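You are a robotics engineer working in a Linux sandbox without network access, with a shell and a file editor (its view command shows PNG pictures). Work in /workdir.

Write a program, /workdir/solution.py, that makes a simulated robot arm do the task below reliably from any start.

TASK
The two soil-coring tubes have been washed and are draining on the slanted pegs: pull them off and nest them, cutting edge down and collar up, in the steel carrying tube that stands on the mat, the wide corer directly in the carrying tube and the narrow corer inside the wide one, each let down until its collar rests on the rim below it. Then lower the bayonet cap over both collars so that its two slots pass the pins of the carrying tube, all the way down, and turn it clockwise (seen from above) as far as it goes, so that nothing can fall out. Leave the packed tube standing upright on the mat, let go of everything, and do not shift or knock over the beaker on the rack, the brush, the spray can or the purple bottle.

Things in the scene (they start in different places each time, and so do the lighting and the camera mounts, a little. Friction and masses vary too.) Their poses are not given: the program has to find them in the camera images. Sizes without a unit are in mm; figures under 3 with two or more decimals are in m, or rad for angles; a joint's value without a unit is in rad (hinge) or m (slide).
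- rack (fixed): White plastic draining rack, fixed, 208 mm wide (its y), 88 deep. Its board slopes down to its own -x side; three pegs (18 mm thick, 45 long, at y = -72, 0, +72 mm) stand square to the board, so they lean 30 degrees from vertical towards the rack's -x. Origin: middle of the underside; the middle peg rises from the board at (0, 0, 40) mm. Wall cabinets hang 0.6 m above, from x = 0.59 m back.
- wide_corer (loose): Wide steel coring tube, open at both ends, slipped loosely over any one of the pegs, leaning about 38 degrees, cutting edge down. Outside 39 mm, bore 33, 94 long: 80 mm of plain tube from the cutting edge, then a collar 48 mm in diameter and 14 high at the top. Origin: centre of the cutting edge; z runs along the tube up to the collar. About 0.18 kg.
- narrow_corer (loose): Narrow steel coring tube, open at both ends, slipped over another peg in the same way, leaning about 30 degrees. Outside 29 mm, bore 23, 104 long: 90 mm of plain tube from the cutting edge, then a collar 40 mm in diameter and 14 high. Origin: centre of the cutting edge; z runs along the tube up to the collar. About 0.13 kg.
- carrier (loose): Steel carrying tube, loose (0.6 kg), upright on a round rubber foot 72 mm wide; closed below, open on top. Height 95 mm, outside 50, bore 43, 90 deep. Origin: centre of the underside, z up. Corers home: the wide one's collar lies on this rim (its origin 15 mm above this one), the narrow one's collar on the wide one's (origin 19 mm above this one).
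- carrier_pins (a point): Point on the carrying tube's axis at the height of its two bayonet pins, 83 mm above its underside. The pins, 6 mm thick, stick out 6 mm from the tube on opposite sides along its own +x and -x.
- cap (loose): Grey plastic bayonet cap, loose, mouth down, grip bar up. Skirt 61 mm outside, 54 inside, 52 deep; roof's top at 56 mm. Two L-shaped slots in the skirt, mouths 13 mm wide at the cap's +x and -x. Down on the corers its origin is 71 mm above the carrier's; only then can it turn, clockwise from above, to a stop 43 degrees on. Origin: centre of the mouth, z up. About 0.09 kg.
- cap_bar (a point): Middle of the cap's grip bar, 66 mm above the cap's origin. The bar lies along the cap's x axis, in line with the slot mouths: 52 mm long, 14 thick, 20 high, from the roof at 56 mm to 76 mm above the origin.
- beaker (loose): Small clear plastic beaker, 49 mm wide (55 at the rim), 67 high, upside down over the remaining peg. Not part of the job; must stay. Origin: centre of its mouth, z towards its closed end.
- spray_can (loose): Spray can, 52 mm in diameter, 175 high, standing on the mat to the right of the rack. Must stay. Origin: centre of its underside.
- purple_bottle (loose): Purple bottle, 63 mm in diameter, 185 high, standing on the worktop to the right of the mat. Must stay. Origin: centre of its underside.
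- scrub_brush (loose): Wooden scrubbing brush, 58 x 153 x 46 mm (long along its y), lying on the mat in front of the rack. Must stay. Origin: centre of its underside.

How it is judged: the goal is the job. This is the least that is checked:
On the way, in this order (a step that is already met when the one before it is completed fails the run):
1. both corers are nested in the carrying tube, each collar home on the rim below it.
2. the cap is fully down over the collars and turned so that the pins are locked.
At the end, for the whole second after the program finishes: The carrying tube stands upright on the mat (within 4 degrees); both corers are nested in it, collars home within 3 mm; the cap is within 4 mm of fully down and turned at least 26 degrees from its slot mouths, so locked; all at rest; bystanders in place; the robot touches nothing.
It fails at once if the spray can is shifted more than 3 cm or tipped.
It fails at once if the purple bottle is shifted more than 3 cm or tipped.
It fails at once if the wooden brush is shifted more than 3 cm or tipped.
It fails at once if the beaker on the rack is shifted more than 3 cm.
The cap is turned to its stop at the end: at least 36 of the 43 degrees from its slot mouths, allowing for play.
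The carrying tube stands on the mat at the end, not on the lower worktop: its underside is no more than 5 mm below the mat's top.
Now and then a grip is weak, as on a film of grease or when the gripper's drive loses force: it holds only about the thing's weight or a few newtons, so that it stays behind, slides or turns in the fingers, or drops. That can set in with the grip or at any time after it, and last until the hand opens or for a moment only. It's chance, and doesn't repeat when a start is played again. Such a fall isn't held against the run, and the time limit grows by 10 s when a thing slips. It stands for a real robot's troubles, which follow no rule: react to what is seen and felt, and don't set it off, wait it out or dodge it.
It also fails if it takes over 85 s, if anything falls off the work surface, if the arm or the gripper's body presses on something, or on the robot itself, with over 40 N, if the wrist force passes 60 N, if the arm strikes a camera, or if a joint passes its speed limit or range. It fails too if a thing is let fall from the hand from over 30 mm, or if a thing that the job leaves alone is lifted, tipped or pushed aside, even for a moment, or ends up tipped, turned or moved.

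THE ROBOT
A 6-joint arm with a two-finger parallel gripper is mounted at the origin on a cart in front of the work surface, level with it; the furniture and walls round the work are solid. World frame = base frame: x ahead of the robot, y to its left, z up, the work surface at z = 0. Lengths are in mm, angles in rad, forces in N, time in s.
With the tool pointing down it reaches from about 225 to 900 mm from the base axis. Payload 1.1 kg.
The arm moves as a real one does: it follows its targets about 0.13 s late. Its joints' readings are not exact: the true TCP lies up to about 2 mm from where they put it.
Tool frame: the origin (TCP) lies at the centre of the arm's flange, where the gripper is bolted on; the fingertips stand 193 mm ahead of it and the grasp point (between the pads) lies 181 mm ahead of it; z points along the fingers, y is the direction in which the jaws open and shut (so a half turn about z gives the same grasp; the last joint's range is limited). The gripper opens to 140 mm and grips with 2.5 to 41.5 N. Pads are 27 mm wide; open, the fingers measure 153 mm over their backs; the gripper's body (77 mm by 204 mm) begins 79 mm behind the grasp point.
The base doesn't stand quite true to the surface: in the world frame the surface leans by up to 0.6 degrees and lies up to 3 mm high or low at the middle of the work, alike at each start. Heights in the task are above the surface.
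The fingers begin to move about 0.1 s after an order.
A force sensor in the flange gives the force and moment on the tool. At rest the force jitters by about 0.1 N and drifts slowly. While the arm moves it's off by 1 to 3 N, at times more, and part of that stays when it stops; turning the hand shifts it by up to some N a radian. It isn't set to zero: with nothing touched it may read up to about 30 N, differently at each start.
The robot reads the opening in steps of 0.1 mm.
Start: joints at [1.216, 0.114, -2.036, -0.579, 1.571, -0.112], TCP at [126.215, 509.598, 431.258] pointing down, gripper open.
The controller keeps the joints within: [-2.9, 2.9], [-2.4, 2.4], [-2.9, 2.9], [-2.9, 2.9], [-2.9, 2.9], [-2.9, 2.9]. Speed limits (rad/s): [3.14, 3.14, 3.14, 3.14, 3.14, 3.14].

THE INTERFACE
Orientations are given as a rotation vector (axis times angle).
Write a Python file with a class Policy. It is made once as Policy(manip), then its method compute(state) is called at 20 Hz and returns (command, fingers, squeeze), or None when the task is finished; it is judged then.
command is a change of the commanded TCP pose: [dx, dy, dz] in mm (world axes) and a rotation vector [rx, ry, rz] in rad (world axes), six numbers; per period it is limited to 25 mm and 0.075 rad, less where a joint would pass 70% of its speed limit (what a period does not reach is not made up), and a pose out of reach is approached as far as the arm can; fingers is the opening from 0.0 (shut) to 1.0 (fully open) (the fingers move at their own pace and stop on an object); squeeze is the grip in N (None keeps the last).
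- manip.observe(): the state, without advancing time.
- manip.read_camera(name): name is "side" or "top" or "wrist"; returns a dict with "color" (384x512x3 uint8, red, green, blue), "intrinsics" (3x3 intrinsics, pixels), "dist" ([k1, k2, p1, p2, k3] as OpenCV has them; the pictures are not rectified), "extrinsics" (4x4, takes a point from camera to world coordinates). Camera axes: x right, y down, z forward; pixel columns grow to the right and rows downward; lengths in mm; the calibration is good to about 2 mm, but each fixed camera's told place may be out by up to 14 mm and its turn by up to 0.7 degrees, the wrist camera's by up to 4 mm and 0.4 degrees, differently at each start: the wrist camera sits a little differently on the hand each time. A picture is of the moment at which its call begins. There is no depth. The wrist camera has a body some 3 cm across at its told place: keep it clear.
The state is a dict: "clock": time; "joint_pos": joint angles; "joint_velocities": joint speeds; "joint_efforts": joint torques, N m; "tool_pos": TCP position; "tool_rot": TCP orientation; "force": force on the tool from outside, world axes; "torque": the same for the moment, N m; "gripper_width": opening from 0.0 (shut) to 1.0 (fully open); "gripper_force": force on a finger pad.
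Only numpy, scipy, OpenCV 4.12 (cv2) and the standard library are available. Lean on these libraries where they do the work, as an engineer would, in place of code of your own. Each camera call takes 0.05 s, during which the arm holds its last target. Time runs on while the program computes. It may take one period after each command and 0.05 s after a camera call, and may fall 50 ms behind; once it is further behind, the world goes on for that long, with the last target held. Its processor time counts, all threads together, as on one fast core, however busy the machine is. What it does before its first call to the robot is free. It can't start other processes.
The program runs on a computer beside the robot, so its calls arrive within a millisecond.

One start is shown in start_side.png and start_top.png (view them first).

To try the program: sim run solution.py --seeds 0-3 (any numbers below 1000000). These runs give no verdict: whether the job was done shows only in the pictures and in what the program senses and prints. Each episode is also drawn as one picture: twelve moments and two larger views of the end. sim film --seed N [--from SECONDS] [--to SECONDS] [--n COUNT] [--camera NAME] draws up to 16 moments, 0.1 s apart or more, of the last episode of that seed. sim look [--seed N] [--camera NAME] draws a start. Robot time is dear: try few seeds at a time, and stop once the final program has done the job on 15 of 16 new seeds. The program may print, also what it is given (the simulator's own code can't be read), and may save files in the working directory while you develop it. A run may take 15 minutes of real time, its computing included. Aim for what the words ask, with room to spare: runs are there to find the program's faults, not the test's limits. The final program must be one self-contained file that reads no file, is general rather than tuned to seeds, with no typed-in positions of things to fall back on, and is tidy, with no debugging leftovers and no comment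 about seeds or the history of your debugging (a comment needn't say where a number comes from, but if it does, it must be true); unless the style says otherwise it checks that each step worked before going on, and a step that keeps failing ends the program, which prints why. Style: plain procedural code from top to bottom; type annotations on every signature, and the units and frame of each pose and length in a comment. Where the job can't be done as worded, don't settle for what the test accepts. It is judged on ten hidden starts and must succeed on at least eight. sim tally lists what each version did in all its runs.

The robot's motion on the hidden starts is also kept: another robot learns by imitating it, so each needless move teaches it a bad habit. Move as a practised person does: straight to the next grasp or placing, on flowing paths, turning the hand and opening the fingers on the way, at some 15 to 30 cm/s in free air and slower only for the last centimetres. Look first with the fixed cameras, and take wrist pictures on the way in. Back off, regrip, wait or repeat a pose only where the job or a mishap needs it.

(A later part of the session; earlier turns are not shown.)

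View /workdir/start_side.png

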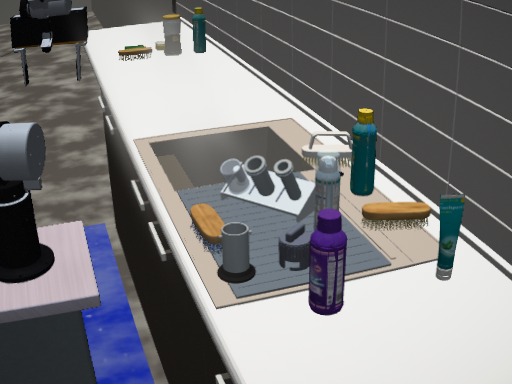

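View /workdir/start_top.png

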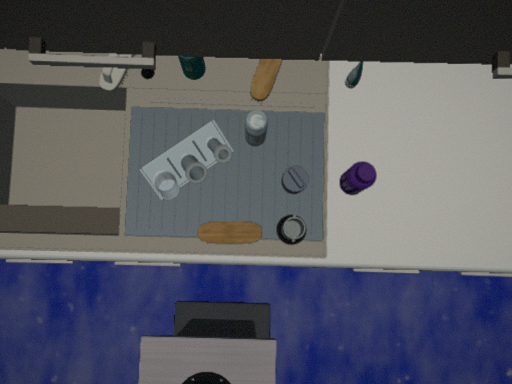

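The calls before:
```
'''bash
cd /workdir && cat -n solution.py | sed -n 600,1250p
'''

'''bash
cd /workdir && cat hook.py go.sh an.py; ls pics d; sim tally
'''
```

```text
   600	    """Spend one period going to a posture, and make sure that the load is still in the hand."""
   601	    old, new = hand_pose(robot.posture), hand_pose(posture)
   602	    spin = Rotation.from_matrix(new[:3, :3] @ old[:3, :3].T).as_rotvec()
   603	    robot.posture, robot.clock = posture, robot.state["clock"]
   604	    yield np.r_[new[:3, 3] - old[:3, 3], spin], robot.opening / FULL_OPENING, SQUEEZE
   605	    if robot.grip_width is not None and jaw_gap(robot.state) < robot.grip_width - 6:
   606	        robot.opening, robot.grip_width = robot.grip_width + FINGER_ROOM, None
   607	        raise Mishap("it slipped out of the fingers")
   608	
   609	
   610	def pause(robot: Robot, seconds: float) -> Steps:
   611	    """Hold the posture."""
   612	    robot.velocity = STILL
   613	    for _ in range(round(seconds / PERIOD)):
   614	        yield from command(robot, robot.posture)
   615	
   616	
   617	def route(robot: Robot, waypoints: Sequence[Array], arrival: Array, speed: float = SPEED) -> CubicSpline:
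   618	    """Quickest smooth path in time (s) from the present motion through postures, ending at a velocity.
   619	
   620	    speed (mm/s) is the most that it speeds up to.
   621	    """
   622	    speed = max(speed, 1.05 * norm(robot.velocity[:3]))
   623	    knots = np.vstack([robot.posture, *waypoints])
   624	    legs = np.diff(knots, axis=0)
   625	    times = np.r_[0, np.cumsum(np.maximum(norm(legs[:, :3], axis=1) / speed,
   626	                                          norm(legs[:, 3:], axis=1) / TURN_SPEED) + PERIOD)]
   627	    for stretch in 1.1 ** np.arange(18):
   628	        path = CubicSpline(times * stretch, knots, bc_type=((1, robot.velocity), (1, arrival)))
   629	        rates, surges = path(np.linspace(0, path.x[-1], 20)[1:], 1), path(path.x, 2)
   630	        if (norm(rates[:, :3], axis=1).max() <= speed and norm(rates[:, 3:], axis=1).max() <= TURN_SPEED
   631	                and norm(surges[:, :3], axis=1).max() <= ACCELERATION
   632	                and norm(surges[:, 3:], axis=1).max() <= TURN_ACCELERATION):
   633	            break
   634	    return path
   635	
   636	
   637	def follow(robot: Robot, path: CubicSpline, time: float = 0.0, until: float = np.inf) -> Steps:
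   638	    """Run along a path between two of its times (s), making up for time spent on pictures; returns the time reached."""
   639	    end = path.x[-1]
   640	    going_on = path(end, 1)             # the last step may run past the end at the arrival velocity
   641	    while time < min(until, end) - 1e-6:
   642	        lapse = np.clip(robot.state["clock"] - robot.clock, PERIOD, 2 * PERIOD)
   643	        while True:
   644	            target = path(min(time + lapse, end)) + going_on * max(time + lapse - end, 0)
   645	            if (norm(hand_pose(target)[:3, 3] - hand_pose(robot.posture)[:3, 3]) <= MAX_STEP
   646	                    and norm(target[3:] - robot.posture[3:]) <= MAX_TURN):
   647	                break
   648	            lapse *= 0.9
   649	        time += lapse
   650	        robot.velocity = path(min(time, end), 1)
   651	        yield from command(robot, target)
   652	    return time
   653	
   654	
   655	def glide(robot: Robot, goal: Array, arrival: Array = STILL, speed: float = SPEED) -> Steps:
   656	    """Go straight on to a posture at up to a speed (mm/s), arriving at a velocity."""
   657	    yield from follow(robot, route(robot, [goal], arrival, speed))
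   658	
   659	
   660	def obstacles(scene: Scene, ignore: Sequence[Part]) -> Array:
   661	    """Points (mm, world) on everything but the parts named."""
   662	    parts = [column(frame, part.top_radius, -part.length, BAR_HEIGHT if part is CAP else 0)
   663	             for part, frame in scene.poses.items() if part not in ignore]
   664	    return np.vstack(scene.bystanders + parts)
   665	
   666	
   667	def crowding(postures: Sequence[Array], points: Array, opening: float, load: Optional[Array] = None) -> float:
   668	    """By how much (mm) the hand's margins are cut at the worst of the postures.
   669	
   670	    points are obstacles (mm, world), opening is in mm, load are points of the thing held (mm, tool frame).
   671	    """
   672	    reach = opening / 2 + 8
   673	    boxes = [*HAND_BOXES, np.array([[-15, -reach, 102], [15, reach, GRASP_POINT[2] + TIP_OVERHANG]])]
   674	    if load is not None:
   675	        boxes.append(np.array([load.min(0), load.max(0)]))
   676	    boxes = np.array(boxes)
   677	    margins = np.where(np.arange(len(boxes)) < len(HAND_BOXES), BODY_MARGIN, FINGER_MARGIN)
   678	    local = np.vstack([apply(inv(hand_pose(posture)), points) for posture in postures])
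   679	    local = local[((local > boxes.min((0, 1)) - BODY_MARGIN) & (local < boxes.max((0, 1)) + FINGER_MARGIN)).all(1)]
   680	    outside = np.maximum(boxes[:, 0] - local[:, None], local[:, None] - boxes[:, 1])
   681	    gaps = norm(np.maximum(outside, 0), axis=2) + np.minimum(outside.max(2), 0)
   682	    return float((margins - gaps).max(initial=0.0))
   683	
   684	
   685	def strain(posture: Array) -> float:
   686	    """Cost of a posture (as mm of crowding) for the last joint's range and for a wrist leaning low towards the base."""
   687	    arm = bearing(posture)
   688	    towards_base = posture[3] * np.sin(arm) - posture[4] * np.cos(arm)      # rad
   689	    twist = abs(posture[5] - arm)
   690	    return 2.5 * twist + 500 * (twist > YAW_RANGE - 0.4 * norm(posture[3:5])) + 200 * max(towards_base - 0.7, 0)
   691	
   692	
   693	def clear_route(robot: Robot, goal: Array, arrival: Array, points: Array, load: Optional[Array] = None) -> CubicSpline:
   694	    """The most direct path to a posture that keeps clear of obstacle points (mm, world); load as for crowding."""
   695	    direct = route(robot, [goal], arrival)
   696	    middle = direct(direct.x[-1] / 2)
   697	    inward = np.r_[-middle[:2] / norm(middle[:2]), 0]
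   698	    opening = robot.grip_width or robot.opening
   699	    allowed = crowding([robot.posture, goal], points, opening, load) + 1
   700	    tried = []
   701	    for rise, dodge in ((0, 0), (20, 0), (15, 35), (50, 0), (50, 45), (90, 0)):     # mm
   702	        path = route(robot, [middle + along(UP, rise) + along(inward, dodge), goal], arrival) if rise else direct
   703	        tried.append((crowding(path(np.linspace(0, path.x[-1], 20)), points, opening, load), path))
   704	        if tried[-1][0] <= allowed:
   705	            break
   706	    return min(tried, key=lambda entry: entry[0])[1]
   707	
   708	
   709	def glance(robot: Robot) -> View:
   710	    """Take a wrist picture, with the camera's pose corrected and the fingers masked."""
   711	    state = robot.manip.observe()
   712	    hand, half = measured_hand(state), jaw_gap(state) / 2
   713	    shot = robot.manip.read_camera("wrist")
   714	    robot.state = robot.manip.observe()
   715	    view = rectify(shot, hand)
   716	    view.eye = hand @ robot.camera_fix @ inv(hand) @ view.eye
   717	    fingers = [[(x, side * (half + y), z) for x in (-15, 15) for y, z in ((-1, 194), (8, 194), (-1, 95), (16, 95))]
   718	               for side in (-1, 1)]
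   719	    return covered(view, [apply(hand, corners) for corners in fingers])
   720	
   721	
   722	def calibrate_wrist_camera(robot: Robot) -> None:
   723	    """Find how the camera really sits on the hand, from where it sees the finger pads."""
   724	    view = from_hand(rectify(robot.manip.read_camera("wrist"), measured_hand(robot.state)))
   725	    outline = partial(pad_outline, jaw_gap(robot.state))
   726	    points, pixels, normals = trace(view, outline, np.eye(4))
   727	    centres = project(view, points * [0, 1, 0] + [0, 0, 164])
   728	    outward = 2.5 * normals * np.sign(((pixels - centres) * normals).sum(1, keepdims=True))
   729	    offsets = grid(6, 1, (-4, -2, 0, 2, 4))
   730	    pixels = project(view, points + offsets[:, None])
   731	    shade = np.log(view.image.mean(2) + 10)
   732	    darker_inside = np.minimum(sample(shade, pixels + outward) - sample(shade, pixels - outward), 0.4).mean(1)
   733	    robot.camera_fix = inv(fit([view], outline, pose(offsets[darker_inside.argmax()]), (4, 4, 4, 0.05, 0.05, 0.3)))
   734	
   735	
   736	def close_on(robot: Robot, width: float) -> Steps:
   737	    """Shut the fingers and check that they stop at the width (mm) expected."""
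   738	    robot.opening = 0.0
   739	    yield from pause(robot, 0.2)
   740	    for _ in range(20):
   741	        before = jaw_gap(robot.state)
   742	        yield from pause(robot, PERIOD)
   743	        if before - jaw_gap(robot.state) < 0.25:
   744	            break
   745	    if abs(jaw_gap(robot.state) - width) > 4:
   746	        robot.opening = max(width, jaw_gap(robot.state)) + FINGER_ROOM
   747	        raise Mishap(f"the fingers closed to {jaw_gap(robot.state):.0f} mm instead of {width:.0f}")
   748	    robot.grip_width = jaw_gap(robot.state)
   749	
   750	
   751	def let_go(robot: Robot) -> Steps:
   752	    """Open the fingers just clear of what they hold."""
   753	    robot.opening, robot.grip_width = jaw_gap(robot.state) + FINGER_ROOM, None
   754	    for _ in range(12):
   755	        yield from pause(robot, PERIOD)
   756	        if jaw_gap(robot.state) > robot.opening - 0.8 * FINGER_ROOM:
   757	            break
   758	
   759	
   760	# ---------------------------------------------------------------- measuring with the wrist camera
   761	
   762	def is_lying(frame: Array) -> bool:
   763	    """Whether a part at this world pose is on its side."""
   764	    return frame[2, 2] < 0.5
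   765	
   766	
   767	def home_pose(scene: Scene, part: Part) -> Array:
   768	    """World pose of a part when it is packed (the cap: before it is turned)."""
   769	    return scene.poses[CARRIER] @ pose((0, 0, part.home))
   770	
   771	
   772	def is_home(scene: Scene, part: Part) -> bool:
   773	    """Whether a part was last seen down in its place, rather than caught on a rim or a pin."""
   774	    error = (scene.poses[part] - home_pose(scene, part))[:3, 3]
   775	    return norm(error[:2]) < 8 and abs(error[2]) < 6
   776	
   777	
   778	def measure(scene: Scene, part: Part, views: Sequence[View], span: float) -> None:
   779	    """Measure a corer or the cap where it waits to be picked up, searching span (mm) round its last pose."""
   780	    outline, guess, offsets = outline_of(part), scene.poses[part], grid(span, max(span / 20, 1))
   781	    if part is CAP:
   782	        guess = locate(views[-1:], outline, [guess], offsets)
   783	        found = fit(views, outline, locate(views[-1:], outline, turned(guess, UP, 15, 3)), (3, 3, 1, 0, 0, 4))
   784	    elif is_lying(guess):
   785	        guess = locate(views[-1:], outline, turned(guess, UP @ guess[:3, :3], 9, 3), offsets)
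   786	        found = fit(views, outline, guess, (2, 3, 3, 3, 2, 0))
   787	    else:
   788	        guess = locate(views[-1:], partial(collar_outline, part), [guess], offsets)
   789	        found = fit(views, outline, locate(views[-1:], outline, turned(guess, ACROSS, 12, 1.5)), (3, 3, 1.2, 2, 2, 0))
   790	    if agreement(views[-1], outline, found) < 0.45:
   791	        raise Mishap("the wrist camera does not show it where it should be")
   792	    if not scene.measured:
   793	        shift_scene(scene, (found - scene.poses[part])[:3, 3] * [1, 1, 0])
   794	    scene.poses[part] = found
   795	    scene.measured.add(part)
   796	
   797	
   798	def measure_held(robot: Robot, part: Part, view: View) -> View:
   799	    """Measure the part in the hand, which may have slid or swung between the pads; returns the view past it."""
   800	    outline, inside = outline_of(part), [from_hand(view)]
   801	    jaws = ACROSS @ robot.held[:3, :3]
   802	    guess = locate(inside, outline, turned(robot.held, jaws, 0 if part is CAP else 3, 1), grid(2, 1))
   803	    doubt = (2, 2, 0.7, 0.2, 0.2, 2) if part is CAP else (2, 2, 1, 1.5, 1.5, 0)
   804	    held = fit(inside, outline, guess, doubt)
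   805	    if agreement(inside[0], outline, held) < 0.85:
   806	        slides = np.array([(x, 0, z) for x in range(-6, 7) for z in range(-4, 13, 2)], float)
   807	        guess = locate(inside, outline, turned(robot.held, jaws, 39, 3), slides)
   808	        moved = fit(inside, outline, locate(inside, outline, turned(guess, jaws, 3, 1), grid(1, 1)), doubt)
   809	        if agreement(inside[0], outline, moved) > agreement(inside[0], outline, held) + 0.1:
   810	            held = moved
   811	    robot.held = held
   812	    frame = view.hand @ robot.held
   813	    return covered(view, [column(frame, part.radius + 2, -part.length - 1, 0),
   814	                          column(frame, part.top_radius + 2, -COLLAR - 1, BAR_HEIGHT if part is CAP else 0)])
   815	
   816	
   817	def socket_outline(scene: Scene) -> Outline:
   818	    """Outline of the carrying tube with what is packed in it so far."""
   819	    if not scene.packed:
   820	        return partial(carrier_outline, True)
   821	    corer = scene.packed[-1]
   822	    return partial(stack_outline, corer, apply(inv(scene.poses[CARRIER]), scene.poses[corer][:3, 3]))
   823	
   824	
   825	def measure_socket(scene: Scene, view: View) -> None:
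   826	    """Measure the carrying tube, together with what is packed in it, if enough of it is in sight."""
   827	    outline, known = socket_outline(scene), CARRIER in scene.measured
   828	    guess = locate([view], outline, [scene.poses[CARRIER]], grid(7 if known else 18, 1))
   829	    found = fit([view], outline, guess, (2, 2, 0.3 if known else 1, 0, 0, 0))
   830	    if agreement(view, outline, found) > 0.5:
   831	        shift = found @ inv(scene.poses[CARRIER])
   832	        scene.poses.update({part: shift @ scene.poses[part] for part in (CARRIER, *scene.packed)})
   833	        scene.measured.add(CARRIER)
   834	
   835	
   836	def note_packed(scene: Scene, corer: Part, view: View) -> None:
   837	    """Count a corer as packed, measuring the carrying tube in the same view in which its collar was."""
   838	    outline = partial(carrier_outline, False)
   839	    guess = locate([view], outline, [scene.poses[CARRIER]], grid(4, 1))
   840	    scene.poses[CARRIER] = fit([view], outline, guess, (2, 2, 0.3, 0, 0, 0))
   841	    scene.packed.append(corer)
   842	    scene.pin_views.append(view)
   843	
   844	
   845	def best_moment(scene: Scene, path: CubicSpline, past_load: View) -> float:
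   846	    """The last time (s) along a path at which the socket is well in sight past the fingers and their load."""
   847	    mount, outline = from_hand(past_load).eye, socket_outline(scene)
   848	    times = np.arange(path.x[-1] - 0.3, 0, -0.1)[:10]
   849	    in_sight = np.array([votes(replace(past_load, eye=hand_pose(path(time - 3 * PERIOD)) @ mount),
   850	                               outline, scene.poses[CARRIER], NO_OFFSET)[1].mean() for time in times])
   851	    return float(times[np.argmax(in_sight >= 0.8 * in_sight.max())]) if len(times) else 0.0
< truncated lines 253-328 >
...e(scene, CAP)
   928	            aligned = aligning_yaw(scene, frame, postures[0][5])
   929	            cost += 2 * abs(aligned - postures[0][5])
   930	            locking = [np.r_[apply(seated @ grip, GRASP_POINT), 0, 0, aligned - share * (LOCK_TURN + OVERTURN)]
   931	                       for share in (0, 0.5, 1)]
   932	            cut = max(cut, crowding(locking, bystanders, width + FINGER_ROOM))
   933	            postures += locking
   934	        options.append((cut + cut ** 2 / 10 + cost + max(map(strain, postures)), cut, grip, width))
   935	    _, cut, grip, width = min(options, key=lambda option: option[0])
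   936	    if cut > BODY_MARGIN:
   937	        raise Failure(f"there is no room for the hand round the {part.name}")
   938	    return grip, width
   939	
   940	
   941	def pick(robot: Robot, scene: Scene, part: Part) -> Steps:
   942	    """Fly in along the tool's axis, measuring the part on the way, and take hold of it."""
   943	    def stand_off(distance: float, speed: float) -> tuple[Array, Array]:
   944	        hand = scene.poses[part] @ grip
   945	        return posture_of(hand @ pose((0, 0, -distance))), along(hand[:3, 2], speed)
   946	
   947	    grip, width = choose_grip(robot, scene, part)
   948	    robot.opening = width + FINGER_ROOM
   949	    first = not scene.measured
   950	    if norm((robot.posture - stand_off(45, 0)[0])[:3]) > 35 or abs(robot.posture[5] - stand_off(0, 0)[0][5]) > 0.3:
   951	        yield from follow(robot, clear_route(robot, *stand_off(110 if first else 80, 140), obstacles(scene, [])))
   952	    views = [glance(robot)]
   953	    measure(scene, part, views, 36 if first else 14)
   954	    yield from glide(robot, *stand_off(32, 90), speed=165)
   955	    views.append(glance(robot))
   956	    measure(scene, part, views, 3)
   957	    yield from glide(robot, *stand_off(0, 0), speed=100)
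   958	    yield from close_on(robot, width)
   959	    robot.held = inv(measured_hand(robot.state)) @ scene.poses[part]
   960	
   961	
   962	def lift(robot: Robot, scene: Scene, part: Part) -> Steps:
   963	    """Draw the part along its axis off its peg, or straight up from wherever else it is."""
   964	    frame = scene.poses[part]
   965	    direction, distance = frame[:3, 2], PEG_LENGTH + 6
   966	    if is_lying(frame):
   967	        direction, distance = UP, part.length
   968	    elif norm((frame - scene.poses[CARRIER])[:2, 3]) < CARRIER.radius:
   969	        distance = home_pose(scene, NARROW)[2, 3] + part.length + 10 - frame[2, 3]
   970	    elif part is CAP:
   971	        distance = 65.0
   972	    yield from glide(robot, robot.posture + along(direction, distance), along(direction, 170))
   973	
   974	
   975	# ---------------------------------------------------------------- putting in
   976	
   977	def presenting(robot: Robot, part: Part, target: Array, yaw: float) -> Array:
   978	    """Posture that holds the part upright with its lower end at a target (mm, world), the hand at a yaw (rad)."""
   979	    hand = turn(yaw) @ POINTING_DOWN
   980	    hand = pose(rotvec=-swing((hand @ robot.held)[:3, 2])) @ hand
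   981	    return posture_of(pose(target - lower_end(robot, part, hand)) @ hand)
   982	
   983	
   984	def lower_end(robot: Robot, part: Part, hand: Array) -> Array:
   985	    """Centre (mm, world) of the lower end of the part in the hand, for a world pose of the TCP."""
   986	    return apply(hand @ robot.held, (0, 0, -part.length))
   987	
   988	
   989	def lower(robot: Robot, part: Part, target: Array, yaw: float, entered: float, home: float) -> Steps:
   990	    """Steer the part's lower end over a target and let it down until it is stopped; returns by how much it is short.
   991	
   992	    target (mm, world) lies where the part can first strike a rim; entered and home are the heights
   993	    (mm, world) of its lower end when it is safely in and when it is seated; yaw (rad) is the hand's.
   994	    """
   995	    height = lower_end(robot, part, hand_pose(robot.posture))[2]
   996	    speed, trim, trail, forces = ENTRY_SPEED, np.zeros(2), [], []
   997	    waited = pressed = 0                # periods
   998	    while pressed < 4 and height > home - 6:
   999	        end = lower_end(robot, part, measured_hand(robot.state))
  1000	        forces.append(robot.state["force"][2])
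  1001	        push = forces[-1] - np.median(forces[:8])
  1002	        pressed = pressed + 1 if push > TOUCH else 0
  1003	        if pressed and end[2] < home + 3:
  1004	            break
  1005	        if len(trail) >= LAG and end[2] > entered - 30 and not pressed:
  1006	            trim += 0.25 * (np.clip(trail[-LAG] - end[:2], -2, 2) - trim)       # the servo's own offset
  1007	        wanted = min(ENTRY_SPEED if end[2] > entered + 5 else 130.0, 18 + 5 * max(height - home - 1, 0))
  1008	        if target[2] < height < target[2] + 4 and norm(end[:2] - target[:2]) > 1.2 and waited < 10:
  1009	            wanted, waited = 0.0, waited + 1
  1010	        speed = 0.0 if pressed else min(wanted, speed + 600 * PERIOD)
  1011	        height = end[2] - 3 if pressed else height - speed * PERIOD
  1012	        goal = presenting(robot, part, np.r_[target[:2] + trim, height], yaw)
  1013	        step = goal - robot.posture
  1014	        step[[0, 1, 3, 4, 5]] /= max(norm(step[:2]) / 2.0, norm(step[3:]) / 0.02, 1)
  1015	        trail.append(lower_end(robot, part, hand_pose(robot.posture + step))[:2])
  1016	        yield from command(robot, robot.posture + step)
  1017	    stopped = lower_end(robot, part, measured_hand(robot.state))[2]
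  1018	    robot.velocity = STILL
  1019	    yield from command(robot, robot.posture + along(UP, stopped - 0.5 - height))
  1020	    return stopped - home
  1021	
  1022	
  1023	def put_in(robot: Robot, scene: Scene, part: Part) -> Steps:
  1024	    """Carry the part in the hand to the carrying tube and let it down home."""
  1025	    socket = WIDE if part is NARROW else CARRIER
  1026	    strike = COLLAR if part is CAP else 0.0             # mm over the socket's top face: the first close fit
  1027	    entry = -PIN_DEPTH if part is CAP else -8.0         # mm, likewise: safely in
  1028	    seat = part.home - socket.home - part.length        # mm, likewise: the lower end at home
  1029	
  1030	    def over_socket(height: float) -> Array:
  1031	        return scene.poses[socket][:3, 3] + height * UP
  1032	
  1033	    def hand_yaw() -> float:
  1034	        if part is CAP:
  1035	            return planned_yaw + turn_so_far(scene, turn(planned_yaw) @ POINTING_DOWN @ robot.held)
  1036	        return planned_yaw
  1037	
  1038	    def above(height: float, speed: float) -> tuple[Array, Array]:
  1039	        return presenting(robot, part, over_socket(strike + height), hand_yaw()), along(UP, -speed)
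  1040	
  1041	    def yaw_cost(yaw: float) -> float:
  1042	        seated = presenting(robot, part, over_socket(seat), yaw)
  1043	        return crowding([seated], points, robot.grip_width + FINGER_ROOM) + strain(seated) + 2 * abs(yaw - robot.posture[5])
  1044	
  1045	    def look() -> None:
  1046	        measure_socket(scene, measure_held(robot, part, glance(robot)))
  1047	
  1048	    past_load = measure_held(robot, part, glance(robot))
  1049	    points = obstacles(scene, [part, WIDE, CARRIER])
  1050	    if part is CAP:
  1051	        planned_yaw = aligning_yaw(scene, hand_pose(robot.posture) @ robot.held, robot.posture[5])
  1052	    else:
  1053	        planned_yaw = min(robot.posture[5] + np.radians(np.arange(-180, 180, 15)), key=yaw_cost)
  1054	    load = column(robot.held, part.top_radius, -part.length, 0)
  1055	    path = clear_route(robot, *above(38, 60), obstacles(scene, [part]), load)
  1056	    time = yield from follow(robot, path, until=best_moment(scene, path, past_load))
  1057	    look()
  1058	    yield from follow(robot, path, time, path.x[-1] - 0.4)
  1059	    yield from glide(robot, *above(38, 60))
  1060	    for aside in ((0, 0), (0, 0), (2, 0), (-2, 0), (0, 2), (0, -2)):        # mm, world
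  1061	        yield from glide(robot, *above(22, ENTRY_SPEED), speed=70)
  1062	        look()
  1063	        short = yield from lower(robot, part, over_socket(strike) + [*aside, 0], hand_yaw(),
  1064	                                 over_socket(entry)[2], over_socket(seat)[2])
  1065	        if short < (5 if part is CAP else 12):
  1066	            scene.poses[part] = measured_hand(robot.state) @ robot.held
  1067	            return
  1068	        print(f"{part.name}: stopped {short:.0f} mm short of home, lining up again")
  1069	        yield from glide(robot, robot.posture + along(UP, above(32, 0)[0][2] - robot.posture[2]))
  1070	    raise Failure(f"the {part.name} does not go in")
  1071	
  1072	
  1073	def lock(robot: Robot, scene: Scene) -> Steps:
  1074	    """Turn the seated cap clockwise about its own axis, a little beyond the angle of the stop."""
  1075	    cap = hand_pose(robot.posture) @ robot.held
  1076	    centre = pose(cap[:3, 3])
  1077	    start = inv(centre) @ hand_pose(robot.posture)
  1078	    angle = LOCK_TURN + OVERTURN - turn_so_far(scene, cap)
  1079	    sweep = CubicSpline([0, 1], [0, angle], bc_type="clamped")
  1080	    for share in np.linspace(0, 1, round(1.5 * angle / PERIOD) + 3)[1:]:
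  1081	        yield from command(robot, posture_of(centre @ turn(-float(sweep(share))) @ start))
  1082	    yield from pause(robot, 2 * PERIOD)
  1083	
  1084	
  1085	# ---------------------------------------------------------------- checking and recovering
  1086	
  1087	def release_corer(robot: Robot, scene: Scene, corer: Part) -> Steps:
  1088	    """Let go, and see on the way up that the collar lies where it should."""
  1089	    yield from let_go(robot)
  1090	    away = -hand_pose(robot.posture)[:3, 2]
  1091	    yield from glide(robot, robot.posture + along(away, 60), along(away, 180))
  1092	    view = glance(robot)
  1093	    if not (measure_on_carrier(scene, corer, view) and is_home(scene, corer)):
  1094	        raise Mishap("its collar is not home")
  1095	    note_packed(scene, corer, view)
  1096	
  1097	
  1098	def release_cap(robot: Robot, scene: Scene) -> Steps:
  1099	    """Let go, draw back to where a slot can be seen, and check that its pin is at the stop."""
  1100	    cap = hand_pose(robot.posture) @ robot.held
  1101	    yield from let_go(robot)
  1102	    to_pin = wrap(yaw_of(cap) + LOCK_TURN - robot.posture[5], np.pi)
  1103	    if robot.posture[5] + to_pin - bearing(robot.posture) < -YAW_RANGE:
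  1104	        to_pin += np.pi
  1105	    yaw = robot.posture[5] + to_pin - np.clip(to_pin, -0.15, 0.6)
  1106	    back = np.array([np.cos(yaw), np.sin(yaw), 0.0])
  1107	    vantage = np.r_[cap[:3, 3] + 40 * back + 65 * UP, 0.3 * np.cross(UP, back)[:2], yaw]
  1108	    yield from glide(robot, robot.posture + along(UP, 25), along(UP, 150))
  1109	    yield from glide(robot, vantage)
  1110	    yield from pause(robot, 2 * PERIOD)
  1111	    view = glance(robot)
  1112	    if not (measure_on_carrier(scene, CAP, view) and is_home(scene, CAP)):
  1113	        raise Mishap("it is not fully down")
  1114	    travel = pin_travel(view, scene.poses[CAP])
  1115	    scene.poses[CARRIER] = pose(scene.poses[CARRIER][:3, 3]) @ turn(yaw_of(scene.poses[CAP]) + travel)
  1116	    if travel < LOCKED:
  1117	        raise Mishap(f"it has turned only {np.degrees(travel):.0f} degrees")
  1118	
  1119	
  1120	def find_again(robot: Robot, scene: Scene, part: Part) -> Steps:
  1121	    """After a mishap, draw back and find the part: under the hand if it is there, otherwise from above."""
  1122	    away = -hand_pose(robot.posture)[:3, 2]
  1123	    near = min(norm(robot.posture[:3] - frame[:3, 3]) for frame in (scene.poses[part], home_pose(scene, part)))
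  1124	    yield from glide(robot, robot.posture + 0.12 * robot.velocity + along(away, np.clip(65 - near, 5, 65)))
  1125	    yield from pause(robot, 0.3)
  1126	    view = glance(robot)
  1127	    if measure_on_carrier(scene, part, view):
  1128	        return
  1129	    try:
  1130	        measure(scene, part, [view], 10 if scene.measured else 45)
  1131	        return
  1132	    except Mishap:
  1133	        pass
  1134	    side = bearing(robot.posture) + 0.3
  1135	    side = max(side, max(bearing(frame[:, 3]) for frame in scene.poses.values()) + 0.5)
  1136	    aside = np.r_[420 * np.cos(side), 420 * np.sin(side), 260, 0, 0, side]
  1137	    yield from follow(robot, clear_route(robot, aside, STILL, obstacles(scene, [part])))
  1138	    yield from pause(robot, 0.3)
  1139	    scene.poses[part] = find_fallen(scene, part, rectify(robot.manip.read_camera("top"), view.hand))
  1140	
  1141	
  1142	# ---------------------------------------------------------------- the job
  1143	
  1144	def pack(robot: Robot, scene: Scene, part: Part) -> Steps:
  1145	    """Bring one part home in or on the carrying tube, trying again after a mishap."""
  1146	    for _ in range(ATTEMPTS):
  1147	        try:
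  1148	            if part is not CAP and is_home(scene, part):
  1149	                note_packed(scene, part, glance(robot))
  1150	                return
  1151	            yield from pick(robot, scene, part)
  1152	            if not is_home(scene, part):
  1153	                yield from lift(robot, scene, part)
  1154	                yield from put_in(robot, scene, part)
  1155	            if part is CAP:
  1156	                yield from lock(robot, scene)
  1157	                yield from release_cap(robot, scene)
  1158	            else:
  1159	                yield from release_corer(robot, scene, part)
  1160	            return
  1161	        except Mishap as reason:
  1162	            print(f"{part.name}: {reason}")
  1163	            yield from find_again(robot, scene, part)
  1164	    raise Failure(f"the {part.name} could not be packed in {ATTEMPTS} attempts")
  1165	
  1166	
  1167	def job(robot: Robot) -> Steps:
  1168	    """The whole task, from the first look to letting go."""
  1169	    hand = measured_hand(robot.state)
  1170	    scene = survey(*(rectify(robot.manip.read_camera(name), hand) for name in ("top", "side")))
  1171	    calibrate_wrist_camera(robot)
  1172	    yield from pack(robot, scene, WIDE)
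  1173	    yield from pack(robot, scene, NARROW)
  1174	    measure_pins(scene)
  1175	    yield from pack(robot, scene, CAP)
  1176	
  1177	
  1178	class Policy:
  1179	    def __init__(self, manip: Any) -> None:
  1180	        cv2.setNumThreads(1)
  1181	        state = manip.observe()
  1182	        self.robot = Robot(manip, state, posture_of(measured_hand(state)), state["clock"])
  1183	        self.steps = job(self.robot)
  1184	
  1185	    def compute(self, state: dict) -> Optional[Command]:
  1186	        self.robot.state = state
  1187	        try:
  1188	            return next(self.steps, None)
  1189	        except Failure as reason:
  1190	            print(f"stopped: {reason}")
  1191	            return None
```

```text

# ---- dev logging
import pickle as _pk, os as _os, time as _tm, glob as _gl
np.set_printoptions(precision=1,suppress=True,linewidth=200)
_name='/workdir/d/run_%d_%d.pkl'%(int(_tm.time())%100000,_os.getpid())
_f=open(_name,'wb'); print('LOG',_name)
_R=[None]
def _log(*a): _pk.dump(a,_f); _f.flush()
_rect=rectify; _n=[0]
def rectify(shot,hand):
    v=_rect(shot,hand); _n[0]+=1; v.intrinsics=v.intrinsics.copy(); _ids[id(v.image)]=_n[0]; _keep.append(v.image); _log('shot',_n[0],shot,hand,_R[0].state); return v
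_ids={};_keep=[]
_fit=fit
def fit(views,outline,guess,doubt):
    r=_fit(views,outline,guess,doubt)
    import sys
    _log('fit',sys._getframe(1).f_code.co_name,_R[0].state['clock'],guess,r,[(_ids[id(v.image)],v.eye,outline(apply(inv(r),v.eye[:3,3]))) for v in views],agreement(views[-1],outline,r))
    return r
_P=Policy
class Policy(_P):
    def __init__(s,m):
        super().__init__(m); _R[0]=s.robot
    def compute(s,st):
        t=_tm.process_time(); r=super().compute(st)
        g=s.steps;names=[]
        while g is not None and getattr(g,'gi_frame',None) is not None: names.append(g.gi_code.co_name); g=g.gi_yieldfrom
        _log('tick',st,s.robot.posture,r,names,_tm.process_time()-t)
        return r
_job=job; _pt=pin_travel
def pin_travel(v,cap):
    r=_pt(v,cap);_log('inspect',_ids[id(v.image)],v.eye,cap,r);print('pin %.0f'%np.degrees(r));return r
def job(robot):
    yield from _job(robot)
    print('DONE at %.1f'%robot.state['clock'])
_cg=choose_grip
def choose_grip(r,sc,p):
    g,w=_cg(r,sc,p);P=[posture_of(sc.poses[p]@g@pose((0,0,-b))) for b in (0,40)]
    _log('grip',p.name,w,np.degrees(P[0][5]),crowding(P,obstacles(sc,[p]),w+18));return g,w
_mh=measure_held
def measure_held(r,p,v):
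    a=r.held;o=_mh(r,p,v);b=r.held;d=np.degrees(np.arccos(min(a[:3,2]@b[:3,2],1)));e=norm((a-b)[:3,3])
    if d>2 or e>3.5: print('%.1f held %s moved %.1f deg %.1f mm'%(r.state['clock'],p.name,d,e),b[:3,3])
    return o
_spec=None
for _p in sorted(_gl.glob('/workdir/d/inj_*')):
    try:
        _os.rename(_p,_p.replace('inj_','used_')); _spec=eval(open(_p.replace('inj_','used_')).read()); print('INJECT',_spec); break
    except OSError: pass
_P2=Policy; _cur=[None]; _pack=pack
def pack(r,sc,p):
    _cur[0]=p.name[0]; yield from _pack(r,sc,p)
class Policy(_P2):
    n=None
    def compute(s,st):
        r=super().compute(st)
        if r is None or not _spec: return r
        g=s.steps;names=[]
        while g is not None and getattr(g,'gi_frame',None) is not None: names.append(g.gi_code.co_name); g=g.gi_yieldfrom
        for sp in _spec:
            if len(sp)==5 and _cur[0]==sp[0] and sp[1] in names: sp+=[0,jaw_gap(st)]
            if len(sp)==7:
                sp[5]+=1
                if sp[2]<sp[5]<=sp[2]+sp[3] and s.robot.grip_width: r=(r[0],(sp[6]+4)/140,r[2]) if sp[4]=='open' else (r[0],r[1],2.5)
        return r
cd /workdir; cat solution.py hook.py > dev.py; sim run dev.py --seeds $1 > d/out.txt 2>&1
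python3 - <<'P'
import re,os
t=open('/workdir/d/out.txt').read()
for m in re.finditer(r'seed (\d+): .*?LOG (\S+)',t,re.S): os.rename(m.group(2),f'/workdir/d/s{m.group(1)}.pkl')
print('\n'.join(l for l in t.splitlines() if 'LOG' not in l and 'printed:' not in l and 'drawn' not in l).replace("(forces smoothed over 0.04 s; joint_speed as a share of its limit)",""))
P
import pickle,sys,numpy as np,cv2,solution as S
np.set_printoptions(precision=1,suppress=True,linewidth=200)
def load(seed):
    f=open(f'd/s{seed}.pkl','rb');L=[]
    while True:
        try:L.append(pickle.load(f))
        except Exception:return L
def fits(seed,t0=0,t1=99,pic=True):
    L=load(seed);shots={l[1]:l for l in L if l[0]=='shot'};ims=[]
    for l in L:
        if l[0]!='fit' or l[1] in('survey','peg_order') or not t0<=l[2]<=t1:continue
        _,who,t,g,r,vs=l[:6];i,eye,e=vs[-1];v=S.rectify(shots[i][2],shots[i][3]);v.eye=eye
        sc=l[6]
        print('%5.2f %-14s n%d'%(t,who[:14],len(vs)),r[:3,3],'axis',np.degrees(np.arcsin(r[:2,2])),'yaw %.1f'%np.degrees(S.yaw_of(r)),'d',(r-g)[:3,3],'score %.2f'%sc)
        uv=S.project(v,S.apply(r,e[:,:3]));c=S.project(v,r[:3,3]);c=np.clip((c-[75,90]).astype(int),0,[560-150,432-150])
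        if 'calib' in who: continue
        im=cv2.resize(np.clip(v.image[c[1]:c[1]+150,c[0]:c[0]+150,::-1]*1.5,0,255).astype(np.uint8),None,fx=2.5,fy=2.5,interpolation=cv2.INTER_CUBIC)
        for u in uv: cv2.circle(im,tuple(np.round(((u-c+.5)*2.5-.5)*16).astype(int).tolist()),10,(0,0,255),-1,cv2.LINE_AA,4)
        cv2.putText(im,'%.1f %s'%(t,who),(3,14),0,.5,(0,255,255));ims.append(im)
    while len(ims)%5: ims.append(ims[0]*0)
    if pic: cv2.imwrite('d/a.png',np.vstack([np.hstack(ims[i:i+5]) for i in range(0,len(ims),5)]))
def ticks(seed,t0=0,t1=99,only=None):
    np.set_printoptions(precision=1)
    for l in load(seed):
        if l[0]=='tick' and t0<=l[1]['clock']<=t1 and (only is None or set(only)&set(l[4])):
            st=l[1];m=S.posture_of(S.measured_hand(st))
            print('%5.2f'%st['clock'],m[:3],np.degrees(m[3:]),'cmd-',(l[2]-m)[:3],'F',st['force'],'M',st['torque']*100,'w %.1f g %.0f'%(S.jaw_gap(st),st['gripper_force']),'/'.join(l[4][2:-1]),'%d'%(l[5]*1000))
def phases(seed):
    last=None
    for l in load(seed):
        if l[0]=='tick' and (l[4][:-1]!=last or l[5]>.08): last=l[4][:-1];print('%5.2f'%l[1]['clock'],'/'.join(last[1:]),'%d ms'%(l[5]*1000),l[2][:3],np.degrees(l[2][3:]),'w %.1f'%S.jaw_gap(l[1]))
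def insp(*seeds):
    ims=[]
    for seed in seeds:
        L=load(seed);shots={l[1]:l for l in L if l[0]=='shot'}
        for l in L:
            if l[0]=='inspect':
                v=S.rectify(shots[l[1]][2],shots[l[1]][3]);v.eye=l[2];c=(S.project(v,l[3][:3,3]-[0,0,25])-[70,70]).astype(int).clip(0,290)
                im=cv2.resize(np.clip(v.image[c[1]:c[1]+140,c[0]:c[0]+140,::-1]*1.7,0,255).astype(np.uint8),None,fx=2.7,fy=2.7,interpolation=cv2.INTER_CUBIC)
                for tr,col in ((l[4],(0,0,255)),):
                    for k in (0,np.pi):
                        u=S.project(v,S.apply(l[3]@S.turn(tr+k),np.array([[30.5,0,-41.5]])))[0];cv2.circle(im,tuple(((u-c+.5)*2.7).astype(int).tolist()),2,col,-1)
                im=im[::-1,::-1].copy()
                cv2.putText(im,'%d  %.0f'%(seed,np.degrees(l[4])),(3,14),0,.5,(0,255,255));ims.append(im)
    while len(ims)%4: ims.append(ims[0]*0)
    cv2.imwrite('d/b.png',np.vstack([np.hstack(ims[i:i+4]) for i in range(0,len(ims),4)]))
def torq(*seeds):
    for seed in seeds:
        T=[l for l in load(seed) if l[0]=='tick' and 'lock' in l[4]]
        if not T: continue
        y=np.degrees(np.unwrap([S.posture_of(S.measured_hand(l[1]))[5] for l in T]));print(seed,'w %.0f'%S.jaw_gap(T[0][1]),'Fz',np.array([l[1]['force'][2] for l in T[::6]]))
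        print('   ',' '.join('%.0f:%.1f'%(y[0]-a,100*(l[1]['torque'][2]-T[0][1]['torque'][2])) for a,l in zip(y,T)))
if __name__=='__main__': globals()[sys.argv[1]](*[eval(a) for a in sys.argv[2:]])
d:
a.png
b.png
c.png
fly.pkl
inspect
out.txt
s0.pkl
s1.pkl
s10.pkl
s11.pkl
s12.pkl
s13.pkl
s14.pkl
s15.pkl
s16.pkl
s17.pkl
s18.pkl
s19.pkl
s2.pkl
s3.pkl
s4.pkl
s5.pkl
s6.pkl
s7.pkl
s8.pkl
s9.pkl
side.png
start0.pkl
start1.pkl
start10.pkl
start11.pkl
start2.pkl
start3.pkl
start4.pkl
start5.pkl
start6.pkl
start7.pkl
start8.pkl
start9.pkl
top.png
used_1
used_2
used_3
used_4
w10.png
w2.png
w4.png
w6.png
w8.png

pics:
film_13_0.png
film_14_0.png
film_15_0.png
film_20_1.png
film_20_2.png
film_20_3.png
film_20_4.png
film_20_5.png
film_24_1.png
film_24_2.png
film_24_3.png
film_24_4.png
film_32_10.png
film_32_11.png
film_32_4.png
film_32_5.png
film_32_6.png
film_32_7.png
film_32_8.png
film_32_9.png
film_34_5.png
film_34_6.png
film_40_10.png
film_40_11.png
film_40_12.png
film_40_13.png
film_40_14.png
film_40_15.png
film_44_16.png
film_44_17.png
film_44_18.png
film_44_19.png
look_1.png
version 1, cap0.py: 12 runs, on seeds 0-11; peak wrist force 0 N, highest fall 0 mm, largest shift of a thing to be left alone 0 mm
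version 2, fly.py: 1 runs, on seeds 0; peak wrist force 3 N, highest fall 0 mm, largest shift of a thing to be left alone 0 mm
version 3, dev.py: 1 runs, on seeds 0; peak wrist force 11 N, highest fall 0 mm, largest shift of a thing to be left alone 0 mm
version 4, dev.py: 1 runs, on seeds 0; peak wrist force 10 N, highest fall 0 mm, largest shift of a thing to be left alone 0 mm
version 5, dev.py: 5 runs, on seeds 1-5; peak wrist force 15 N, highest fall 0 mm, largest shift of a thing to be left alone 0 mm
version 6, dev.py: 4 runs, on seeds 1-4; peak wrist force 10 N, highest fall 0 mm, largest shift of a thing to be left alone 0 mm
version 7, dev.py: 8 runs, on seeds 4-11; peak wrist force 16 N, highest fall 0 mm, largest shift of a thing to be left alone 0 mm
version 8, dev.py: 8 runs, on seeds 5-6,10-15; peak wrist force 10 N, highest fall 0 mm, largest shift of a thing to be left alone 0 mm
version 9, dev.py: 4 runs, on seeds 16-19; peak wrist force 15 N, highest fall 57 mm, largest shift of a thing to be left alone 0 mm
The program as it stands hasn't run.
```

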